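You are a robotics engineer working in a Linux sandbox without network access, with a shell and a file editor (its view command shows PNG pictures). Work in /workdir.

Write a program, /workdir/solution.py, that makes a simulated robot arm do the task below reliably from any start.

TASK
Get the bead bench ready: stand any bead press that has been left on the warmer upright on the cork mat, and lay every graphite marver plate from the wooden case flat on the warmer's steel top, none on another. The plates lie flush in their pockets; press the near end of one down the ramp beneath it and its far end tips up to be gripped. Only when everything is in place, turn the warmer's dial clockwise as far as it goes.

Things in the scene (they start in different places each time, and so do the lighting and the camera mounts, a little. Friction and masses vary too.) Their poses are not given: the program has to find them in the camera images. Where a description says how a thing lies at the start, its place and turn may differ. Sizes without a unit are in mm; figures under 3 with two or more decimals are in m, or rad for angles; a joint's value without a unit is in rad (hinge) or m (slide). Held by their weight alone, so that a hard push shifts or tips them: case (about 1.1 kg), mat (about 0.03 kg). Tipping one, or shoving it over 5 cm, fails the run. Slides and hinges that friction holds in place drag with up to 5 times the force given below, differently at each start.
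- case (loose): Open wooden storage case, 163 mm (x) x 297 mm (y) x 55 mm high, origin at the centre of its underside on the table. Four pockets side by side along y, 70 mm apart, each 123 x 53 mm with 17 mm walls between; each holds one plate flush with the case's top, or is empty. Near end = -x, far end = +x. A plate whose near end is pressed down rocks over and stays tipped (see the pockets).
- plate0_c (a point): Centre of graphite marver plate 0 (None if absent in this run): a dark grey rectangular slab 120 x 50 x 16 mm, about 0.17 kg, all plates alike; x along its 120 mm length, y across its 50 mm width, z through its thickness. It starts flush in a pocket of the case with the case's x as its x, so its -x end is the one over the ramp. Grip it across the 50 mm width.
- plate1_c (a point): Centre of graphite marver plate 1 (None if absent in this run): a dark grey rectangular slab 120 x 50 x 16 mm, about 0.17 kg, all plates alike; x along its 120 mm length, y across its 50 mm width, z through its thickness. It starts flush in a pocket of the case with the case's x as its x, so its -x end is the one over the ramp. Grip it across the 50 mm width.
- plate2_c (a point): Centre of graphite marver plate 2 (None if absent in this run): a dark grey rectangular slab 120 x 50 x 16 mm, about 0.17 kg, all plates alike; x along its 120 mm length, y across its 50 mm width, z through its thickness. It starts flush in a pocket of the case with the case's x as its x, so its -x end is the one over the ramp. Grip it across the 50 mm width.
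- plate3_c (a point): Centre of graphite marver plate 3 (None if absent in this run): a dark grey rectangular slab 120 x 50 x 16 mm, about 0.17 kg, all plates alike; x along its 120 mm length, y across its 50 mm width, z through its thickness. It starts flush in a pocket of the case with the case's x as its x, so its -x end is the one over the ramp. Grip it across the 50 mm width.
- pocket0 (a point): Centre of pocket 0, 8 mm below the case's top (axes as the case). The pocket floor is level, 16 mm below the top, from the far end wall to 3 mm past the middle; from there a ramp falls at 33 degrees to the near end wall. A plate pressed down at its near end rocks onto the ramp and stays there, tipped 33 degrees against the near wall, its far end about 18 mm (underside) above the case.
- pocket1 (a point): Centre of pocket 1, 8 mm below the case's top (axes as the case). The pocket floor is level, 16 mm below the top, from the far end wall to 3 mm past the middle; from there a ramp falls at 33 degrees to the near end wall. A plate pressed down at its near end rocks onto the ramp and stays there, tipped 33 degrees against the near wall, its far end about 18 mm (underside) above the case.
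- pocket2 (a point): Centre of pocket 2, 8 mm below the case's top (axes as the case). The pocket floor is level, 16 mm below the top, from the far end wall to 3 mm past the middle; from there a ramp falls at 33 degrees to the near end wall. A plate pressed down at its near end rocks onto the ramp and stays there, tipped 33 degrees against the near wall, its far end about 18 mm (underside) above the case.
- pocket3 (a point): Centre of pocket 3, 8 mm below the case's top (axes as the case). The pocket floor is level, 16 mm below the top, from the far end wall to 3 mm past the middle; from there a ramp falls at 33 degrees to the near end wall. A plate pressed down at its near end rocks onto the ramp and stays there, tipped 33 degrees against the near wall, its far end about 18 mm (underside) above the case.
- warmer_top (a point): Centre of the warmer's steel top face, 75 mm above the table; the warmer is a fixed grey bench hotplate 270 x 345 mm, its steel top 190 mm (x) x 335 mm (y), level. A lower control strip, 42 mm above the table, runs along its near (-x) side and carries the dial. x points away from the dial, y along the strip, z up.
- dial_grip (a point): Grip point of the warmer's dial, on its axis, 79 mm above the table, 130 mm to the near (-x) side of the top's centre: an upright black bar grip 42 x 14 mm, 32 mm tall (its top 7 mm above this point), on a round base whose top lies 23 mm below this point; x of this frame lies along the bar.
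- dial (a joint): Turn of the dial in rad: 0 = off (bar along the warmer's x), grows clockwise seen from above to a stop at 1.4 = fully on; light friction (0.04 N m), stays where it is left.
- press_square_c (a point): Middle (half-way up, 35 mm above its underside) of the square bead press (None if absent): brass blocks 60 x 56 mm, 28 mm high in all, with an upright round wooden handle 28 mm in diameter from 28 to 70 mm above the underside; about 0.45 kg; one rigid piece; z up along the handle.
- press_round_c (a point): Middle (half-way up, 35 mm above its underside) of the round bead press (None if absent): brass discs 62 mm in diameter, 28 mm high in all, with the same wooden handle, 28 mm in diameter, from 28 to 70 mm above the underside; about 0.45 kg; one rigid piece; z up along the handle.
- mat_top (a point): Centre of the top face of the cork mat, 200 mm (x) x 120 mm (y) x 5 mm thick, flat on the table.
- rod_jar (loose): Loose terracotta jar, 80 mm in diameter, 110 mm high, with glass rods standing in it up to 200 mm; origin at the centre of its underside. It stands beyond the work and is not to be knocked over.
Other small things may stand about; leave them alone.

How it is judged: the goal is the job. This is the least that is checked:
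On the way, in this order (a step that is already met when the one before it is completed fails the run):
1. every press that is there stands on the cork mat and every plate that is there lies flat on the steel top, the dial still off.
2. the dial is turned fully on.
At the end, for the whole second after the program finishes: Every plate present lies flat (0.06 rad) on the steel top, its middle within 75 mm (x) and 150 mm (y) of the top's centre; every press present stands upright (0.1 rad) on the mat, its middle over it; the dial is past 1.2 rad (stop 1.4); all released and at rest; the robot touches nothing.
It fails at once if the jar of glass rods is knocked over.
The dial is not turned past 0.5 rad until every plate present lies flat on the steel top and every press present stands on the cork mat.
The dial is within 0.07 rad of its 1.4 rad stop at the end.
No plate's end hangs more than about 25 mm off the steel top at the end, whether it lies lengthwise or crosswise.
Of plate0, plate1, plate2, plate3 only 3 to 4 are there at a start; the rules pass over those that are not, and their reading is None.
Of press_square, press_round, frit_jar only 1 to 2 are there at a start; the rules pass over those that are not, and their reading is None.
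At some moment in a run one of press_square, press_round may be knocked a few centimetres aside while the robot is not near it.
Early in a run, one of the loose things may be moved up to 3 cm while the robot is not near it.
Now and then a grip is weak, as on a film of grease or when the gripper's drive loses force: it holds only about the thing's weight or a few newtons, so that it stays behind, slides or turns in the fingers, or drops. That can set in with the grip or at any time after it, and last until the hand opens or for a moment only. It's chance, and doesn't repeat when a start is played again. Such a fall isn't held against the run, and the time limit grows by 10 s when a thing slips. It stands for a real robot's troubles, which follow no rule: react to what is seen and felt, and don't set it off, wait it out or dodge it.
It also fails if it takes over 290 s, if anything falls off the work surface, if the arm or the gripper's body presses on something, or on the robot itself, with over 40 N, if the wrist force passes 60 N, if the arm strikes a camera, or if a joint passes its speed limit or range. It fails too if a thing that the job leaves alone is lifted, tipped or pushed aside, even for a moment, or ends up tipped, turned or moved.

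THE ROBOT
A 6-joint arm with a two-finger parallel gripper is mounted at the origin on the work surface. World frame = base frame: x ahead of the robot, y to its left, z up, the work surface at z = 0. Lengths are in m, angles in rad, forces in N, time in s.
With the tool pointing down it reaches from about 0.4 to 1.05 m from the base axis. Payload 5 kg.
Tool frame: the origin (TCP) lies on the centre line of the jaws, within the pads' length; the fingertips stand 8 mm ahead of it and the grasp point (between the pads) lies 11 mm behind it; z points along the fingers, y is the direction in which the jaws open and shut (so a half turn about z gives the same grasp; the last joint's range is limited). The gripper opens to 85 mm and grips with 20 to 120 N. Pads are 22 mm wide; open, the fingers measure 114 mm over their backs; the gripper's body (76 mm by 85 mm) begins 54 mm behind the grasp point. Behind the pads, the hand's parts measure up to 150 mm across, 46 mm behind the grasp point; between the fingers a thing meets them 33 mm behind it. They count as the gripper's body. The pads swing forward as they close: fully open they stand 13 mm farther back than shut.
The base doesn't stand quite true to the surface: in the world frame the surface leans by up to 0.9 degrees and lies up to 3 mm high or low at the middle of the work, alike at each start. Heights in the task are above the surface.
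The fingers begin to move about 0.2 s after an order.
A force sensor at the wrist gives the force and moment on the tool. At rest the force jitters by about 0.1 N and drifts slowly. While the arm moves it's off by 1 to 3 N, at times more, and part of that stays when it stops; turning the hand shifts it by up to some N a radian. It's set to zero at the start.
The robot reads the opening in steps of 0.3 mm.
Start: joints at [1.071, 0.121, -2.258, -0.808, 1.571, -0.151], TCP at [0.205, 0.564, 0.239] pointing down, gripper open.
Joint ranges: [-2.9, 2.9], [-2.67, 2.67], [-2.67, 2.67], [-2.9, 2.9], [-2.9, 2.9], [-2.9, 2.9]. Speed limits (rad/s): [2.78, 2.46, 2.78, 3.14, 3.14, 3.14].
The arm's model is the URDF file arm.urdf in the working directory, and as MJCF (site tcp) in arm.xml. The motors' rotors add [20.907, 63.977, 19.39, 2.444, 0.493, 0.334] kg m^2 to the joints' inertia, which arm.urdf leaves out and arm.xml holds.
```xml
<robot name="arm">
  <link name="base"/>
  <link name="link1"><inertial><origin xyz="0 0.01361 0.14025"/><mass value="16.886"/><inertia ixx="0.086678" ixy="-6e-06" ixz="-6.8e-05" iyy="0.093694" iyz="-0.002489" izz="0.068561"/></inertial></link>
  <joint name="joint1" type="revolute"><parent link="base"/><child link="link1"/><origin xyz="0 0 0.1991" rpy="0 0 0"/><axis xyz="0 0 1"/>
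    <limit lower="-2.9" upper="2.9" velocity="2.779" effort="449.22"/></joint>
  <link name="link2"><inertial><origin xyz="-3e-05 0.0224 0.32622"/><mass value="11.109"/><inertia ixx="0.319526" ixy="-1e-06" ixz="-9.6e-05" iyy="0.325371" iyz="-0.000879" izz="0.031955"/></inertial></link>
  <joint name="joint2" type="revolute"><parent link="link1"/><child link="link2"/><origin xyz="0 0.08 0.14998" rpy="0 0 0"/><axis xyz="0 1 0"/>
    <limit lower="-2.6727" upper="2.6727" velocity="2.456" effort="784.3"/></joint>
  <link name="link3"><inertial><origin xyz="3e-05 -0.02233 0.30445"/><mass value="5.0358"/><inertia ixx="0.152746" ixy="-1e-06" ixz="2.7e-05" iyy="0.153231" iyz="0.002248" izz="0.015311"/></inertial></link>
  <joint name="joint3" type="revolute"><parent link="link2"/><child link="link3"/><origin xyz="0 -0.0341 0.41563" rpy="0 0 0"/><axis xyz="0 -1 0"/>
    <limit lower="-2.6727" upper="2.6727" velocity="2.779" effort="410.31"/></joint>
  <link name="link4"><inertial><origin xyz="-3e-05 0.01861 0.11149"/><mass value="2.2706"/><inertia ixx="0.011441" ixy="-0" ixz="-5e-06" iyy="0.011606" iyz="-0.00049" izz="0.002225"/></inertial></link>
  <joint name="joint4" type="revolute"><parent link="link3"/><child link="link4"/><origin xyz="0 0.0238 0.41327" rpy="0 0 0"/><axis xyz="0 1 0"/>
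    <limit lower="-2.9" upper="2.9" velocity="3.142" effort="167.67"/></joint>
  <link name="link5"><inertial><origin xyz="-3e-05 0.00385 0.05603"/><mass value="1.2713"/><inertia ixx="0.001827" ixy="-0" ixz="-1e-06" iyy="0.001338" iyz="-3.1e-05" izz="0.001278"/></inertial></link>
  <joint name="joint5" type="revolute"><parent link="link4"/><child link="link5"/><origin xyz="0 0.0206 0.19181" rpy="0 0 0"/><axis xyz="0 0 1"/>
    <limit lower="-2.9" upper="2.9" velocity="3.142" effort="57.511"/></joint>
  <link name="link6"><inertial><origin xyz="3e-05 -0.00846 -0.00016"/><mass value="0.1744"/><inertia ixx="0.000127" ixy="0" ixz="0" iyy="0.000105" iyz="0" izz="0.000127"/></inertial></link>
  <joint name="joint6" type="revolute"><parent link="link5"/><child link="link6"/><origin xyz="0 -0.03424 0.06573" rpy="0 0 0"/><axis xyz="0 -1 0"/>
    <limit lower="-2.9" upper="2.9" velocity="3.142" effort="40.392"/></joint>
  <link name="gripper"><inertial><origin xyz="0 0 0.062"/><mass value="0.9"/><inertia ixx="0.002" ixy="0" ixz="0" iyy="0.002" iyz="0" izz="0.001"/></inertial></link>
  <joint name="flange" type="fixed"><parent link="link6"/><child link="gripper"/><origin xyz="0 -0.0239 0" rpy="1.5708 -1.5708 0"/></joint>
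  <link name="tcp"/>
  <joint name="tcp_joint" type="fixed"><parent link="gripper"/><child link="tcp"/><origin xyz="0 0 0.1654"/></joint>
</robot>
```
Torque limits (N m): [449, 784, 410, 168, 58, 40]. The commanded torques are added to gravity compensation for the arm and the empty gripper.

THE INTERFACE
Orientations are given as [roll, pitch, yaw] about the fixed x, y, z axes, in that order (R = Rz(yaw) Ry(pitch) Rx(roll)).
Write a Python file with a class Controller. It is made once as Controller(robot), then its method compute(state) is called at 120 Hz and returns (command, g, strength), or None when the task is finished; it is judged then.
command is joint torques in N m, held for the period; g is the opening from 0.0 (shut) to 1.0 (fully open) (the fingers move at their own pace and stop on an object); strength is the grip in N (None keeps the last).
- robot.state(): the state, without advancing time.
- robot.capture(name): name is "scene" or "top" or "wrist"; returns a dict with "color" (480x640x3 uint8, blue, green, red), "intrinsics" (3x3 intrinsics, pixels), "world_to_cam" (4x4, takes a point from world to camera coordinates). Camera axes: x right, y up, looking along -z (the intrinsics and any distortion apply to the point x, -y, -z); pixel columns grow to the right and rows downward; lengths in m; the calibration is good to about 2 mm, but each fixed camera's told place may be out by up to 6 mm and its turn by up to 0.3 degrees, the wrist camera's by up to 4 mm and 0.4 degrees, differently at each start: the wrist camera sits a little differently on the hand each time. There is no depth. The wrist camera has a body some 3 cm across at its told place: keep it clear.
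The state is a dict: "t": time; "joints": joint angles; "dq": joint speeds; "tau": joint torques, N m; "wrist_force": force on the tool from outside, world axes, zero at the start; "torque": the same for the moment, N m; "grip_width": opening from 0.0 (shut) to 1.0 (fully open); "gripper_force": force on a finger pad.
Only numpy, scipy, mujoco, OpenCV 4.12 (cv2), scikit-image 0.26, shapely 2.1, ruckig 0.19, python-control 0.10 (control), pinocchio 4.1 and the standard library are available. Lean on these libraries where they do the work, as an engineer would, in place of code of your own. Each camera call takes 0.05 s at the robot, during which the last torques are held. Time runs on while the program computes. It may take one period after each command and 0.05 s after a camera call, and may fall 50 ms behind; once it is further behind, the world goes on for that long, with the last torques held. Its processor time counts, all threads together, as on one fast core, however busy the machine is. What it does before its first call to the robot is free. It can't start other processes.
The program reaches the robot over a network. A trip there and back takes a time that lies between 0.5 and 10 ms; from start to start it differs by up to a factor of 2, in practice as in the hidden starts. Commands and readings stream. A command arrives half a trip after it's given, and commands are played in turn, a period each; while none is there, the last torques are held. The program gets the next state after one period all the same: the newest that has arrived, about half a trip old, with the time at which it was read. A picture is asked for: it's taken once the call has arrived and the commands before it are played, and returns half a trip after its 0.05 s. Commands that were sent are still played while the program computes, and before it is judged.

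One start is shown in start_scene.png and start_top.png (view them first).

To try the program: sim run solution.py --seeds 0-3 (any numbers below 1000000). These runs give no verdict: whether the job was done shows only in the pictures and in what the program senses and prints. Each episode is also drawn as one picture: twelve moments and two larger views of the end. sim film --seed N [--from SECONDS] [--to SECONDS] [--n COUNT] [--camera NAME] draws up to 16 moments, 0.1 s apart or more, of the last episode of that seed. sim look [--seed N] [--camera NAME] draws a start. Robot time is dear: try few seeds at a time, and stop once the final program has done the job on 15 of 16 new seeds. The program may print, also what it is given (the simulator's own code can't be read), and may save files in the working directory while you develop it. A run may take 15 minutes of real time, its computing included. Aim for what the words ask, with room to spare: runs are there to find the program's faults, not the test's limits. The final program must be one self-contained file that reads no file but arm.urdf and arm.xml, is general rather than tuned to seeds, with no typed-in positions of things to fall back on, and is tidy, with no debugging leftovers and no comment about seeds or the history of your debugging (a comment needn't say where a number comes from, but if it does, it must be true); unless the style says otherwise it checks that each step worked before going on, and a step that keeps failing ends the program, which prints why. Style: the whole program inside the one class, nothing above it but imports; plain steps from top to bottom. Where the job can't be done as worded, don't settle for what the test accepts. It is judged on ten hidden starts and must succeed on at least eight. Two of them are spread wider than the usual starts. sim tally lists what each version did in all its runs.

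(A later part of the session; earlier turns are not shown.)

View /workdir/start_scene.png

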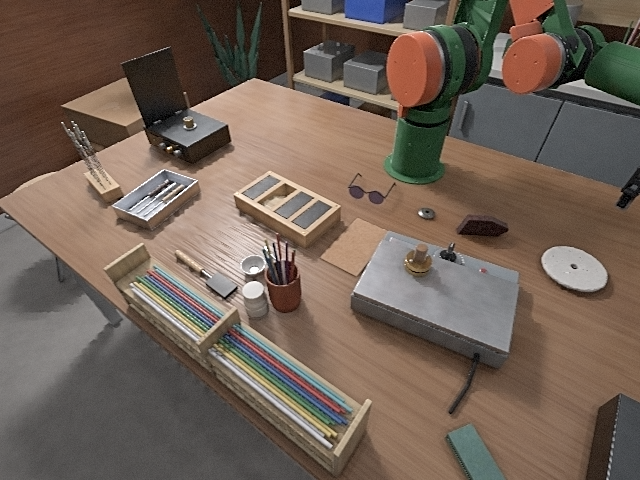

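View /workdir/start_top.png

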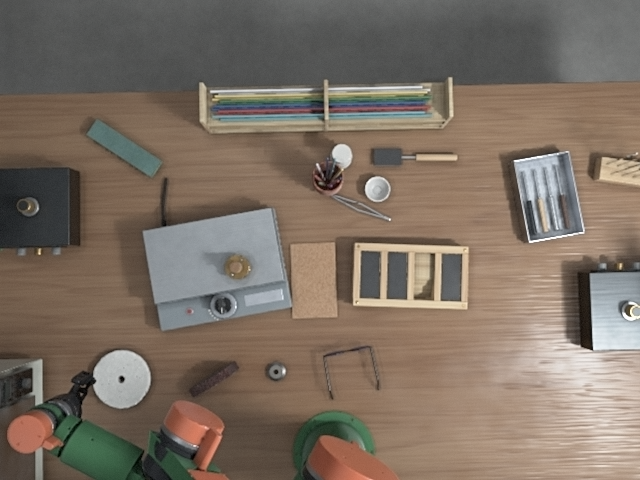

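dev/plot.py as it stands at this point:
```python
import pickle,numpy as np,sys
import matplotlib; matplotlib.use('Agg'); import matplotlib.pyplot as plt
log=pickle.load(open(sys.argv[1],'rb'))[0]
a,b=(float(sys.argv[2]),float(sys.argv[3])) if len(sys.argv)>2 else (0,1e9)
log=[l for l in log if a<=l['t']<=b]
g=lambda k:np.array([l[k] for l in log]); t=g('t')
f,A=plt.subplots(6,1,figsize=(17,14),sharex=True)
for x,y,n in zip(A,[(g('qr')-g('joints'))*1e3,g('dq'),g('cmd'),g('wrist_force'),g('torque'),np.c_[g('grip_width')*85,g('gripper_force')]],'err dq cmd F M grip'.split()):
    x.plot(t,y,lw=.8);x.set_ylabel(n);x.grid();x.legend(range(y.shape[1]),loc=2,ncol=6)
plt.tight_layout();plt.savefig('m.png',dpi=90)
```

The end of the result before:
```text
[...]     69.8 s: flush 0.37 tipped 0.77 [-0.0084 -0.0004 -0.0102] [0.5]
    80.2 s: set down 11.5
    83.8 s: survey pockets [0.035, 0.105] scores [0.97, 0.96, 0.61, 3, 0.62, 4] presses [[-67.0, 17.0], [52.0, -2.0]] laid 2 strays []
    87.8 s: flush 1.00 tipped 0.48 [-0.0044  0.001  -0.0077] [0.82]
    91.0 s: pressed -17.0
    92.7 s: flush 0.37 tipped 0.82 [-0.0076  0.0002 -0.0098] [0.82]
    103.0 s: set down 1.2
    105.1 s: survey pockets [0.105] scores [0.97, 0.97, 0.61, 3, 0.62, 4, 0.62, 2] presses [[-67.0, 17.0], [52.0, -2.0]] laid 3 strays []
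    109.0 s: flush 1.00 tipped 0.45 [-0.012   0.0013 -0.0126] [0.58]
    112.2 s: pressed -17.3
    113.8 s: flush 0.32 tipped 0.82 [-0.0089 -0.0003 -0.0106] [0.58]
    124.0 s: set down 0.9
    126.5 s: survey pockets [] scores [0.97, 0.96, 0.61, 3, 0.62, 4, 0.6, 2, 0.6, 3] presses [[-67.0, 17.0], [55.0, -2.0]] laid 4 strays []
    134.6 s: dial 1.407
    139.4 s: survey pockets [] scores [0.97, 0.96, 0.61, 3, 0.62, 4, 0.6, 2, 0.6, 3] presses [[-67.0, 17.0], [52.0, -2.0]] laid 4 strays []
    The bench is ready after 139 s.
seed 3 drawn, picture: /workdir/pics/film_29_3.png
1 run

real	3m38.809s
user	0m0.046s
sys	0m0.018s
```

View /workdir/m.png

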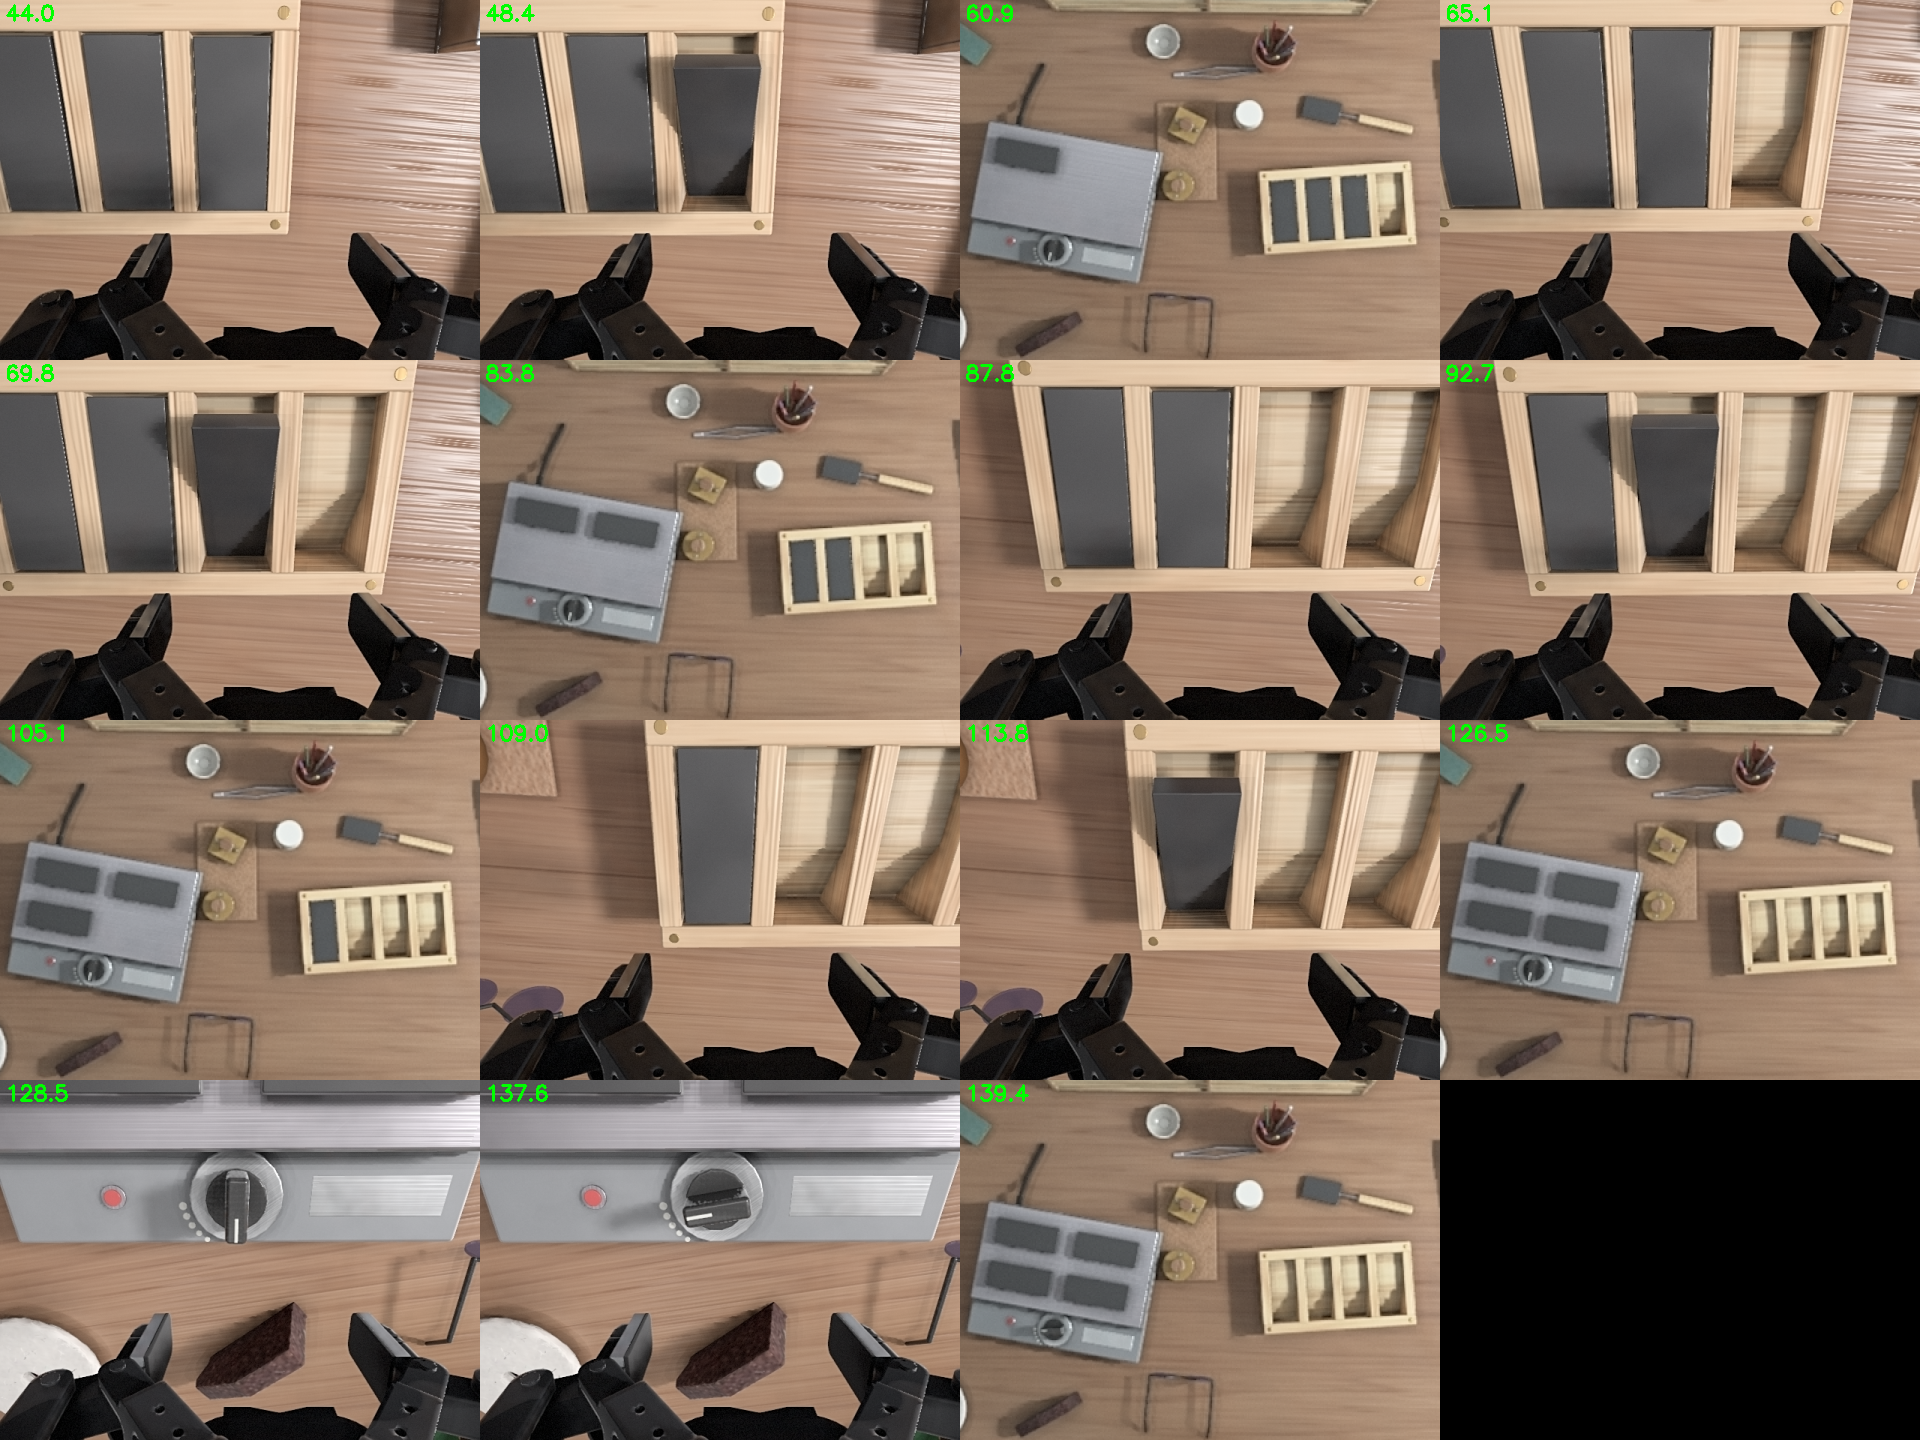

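```bash
cd /workdir; cat > dev/peaks.py <<'E'
import pickle,numpy as np,sys
from scipy.signal import find_peaks
for tag in sys.argv[1:]:
    log=pickle.load(open(f'data/run_{tag}.pkl','rb'))[0]; g=lambda k:np.array([l[k] for l in log]); t=g('t')
    F=np.convolve(np.linalg.norm(g('wrist_force'),axis=1),np.ones(5)/5,'same')
    print(tag,'peaks',[(round(t[i],1),round(F[i])) for i in find_peaks(F,height=16,distance=120)[0]],'q3min',g('joints')[:,2].min().round(3),'err',np.abs(g('qr')-g('joints')).max(0).round(3))
E
python dev/peaks.py 3; python dev/plot.py data/run_3.pkl 72 82; cp m.png m2.png;  python dev/plot.py data/run_3.pkl 129 136.5
```

View /workdir/m2.png

View /workdir/m.png

```text
3 peaks [(np.float64(133.2), 32), (np.float64(134.3), 38)] q3min -2.639 err [0.001 0.001 0.002 0.003 0.005 0.004]
```

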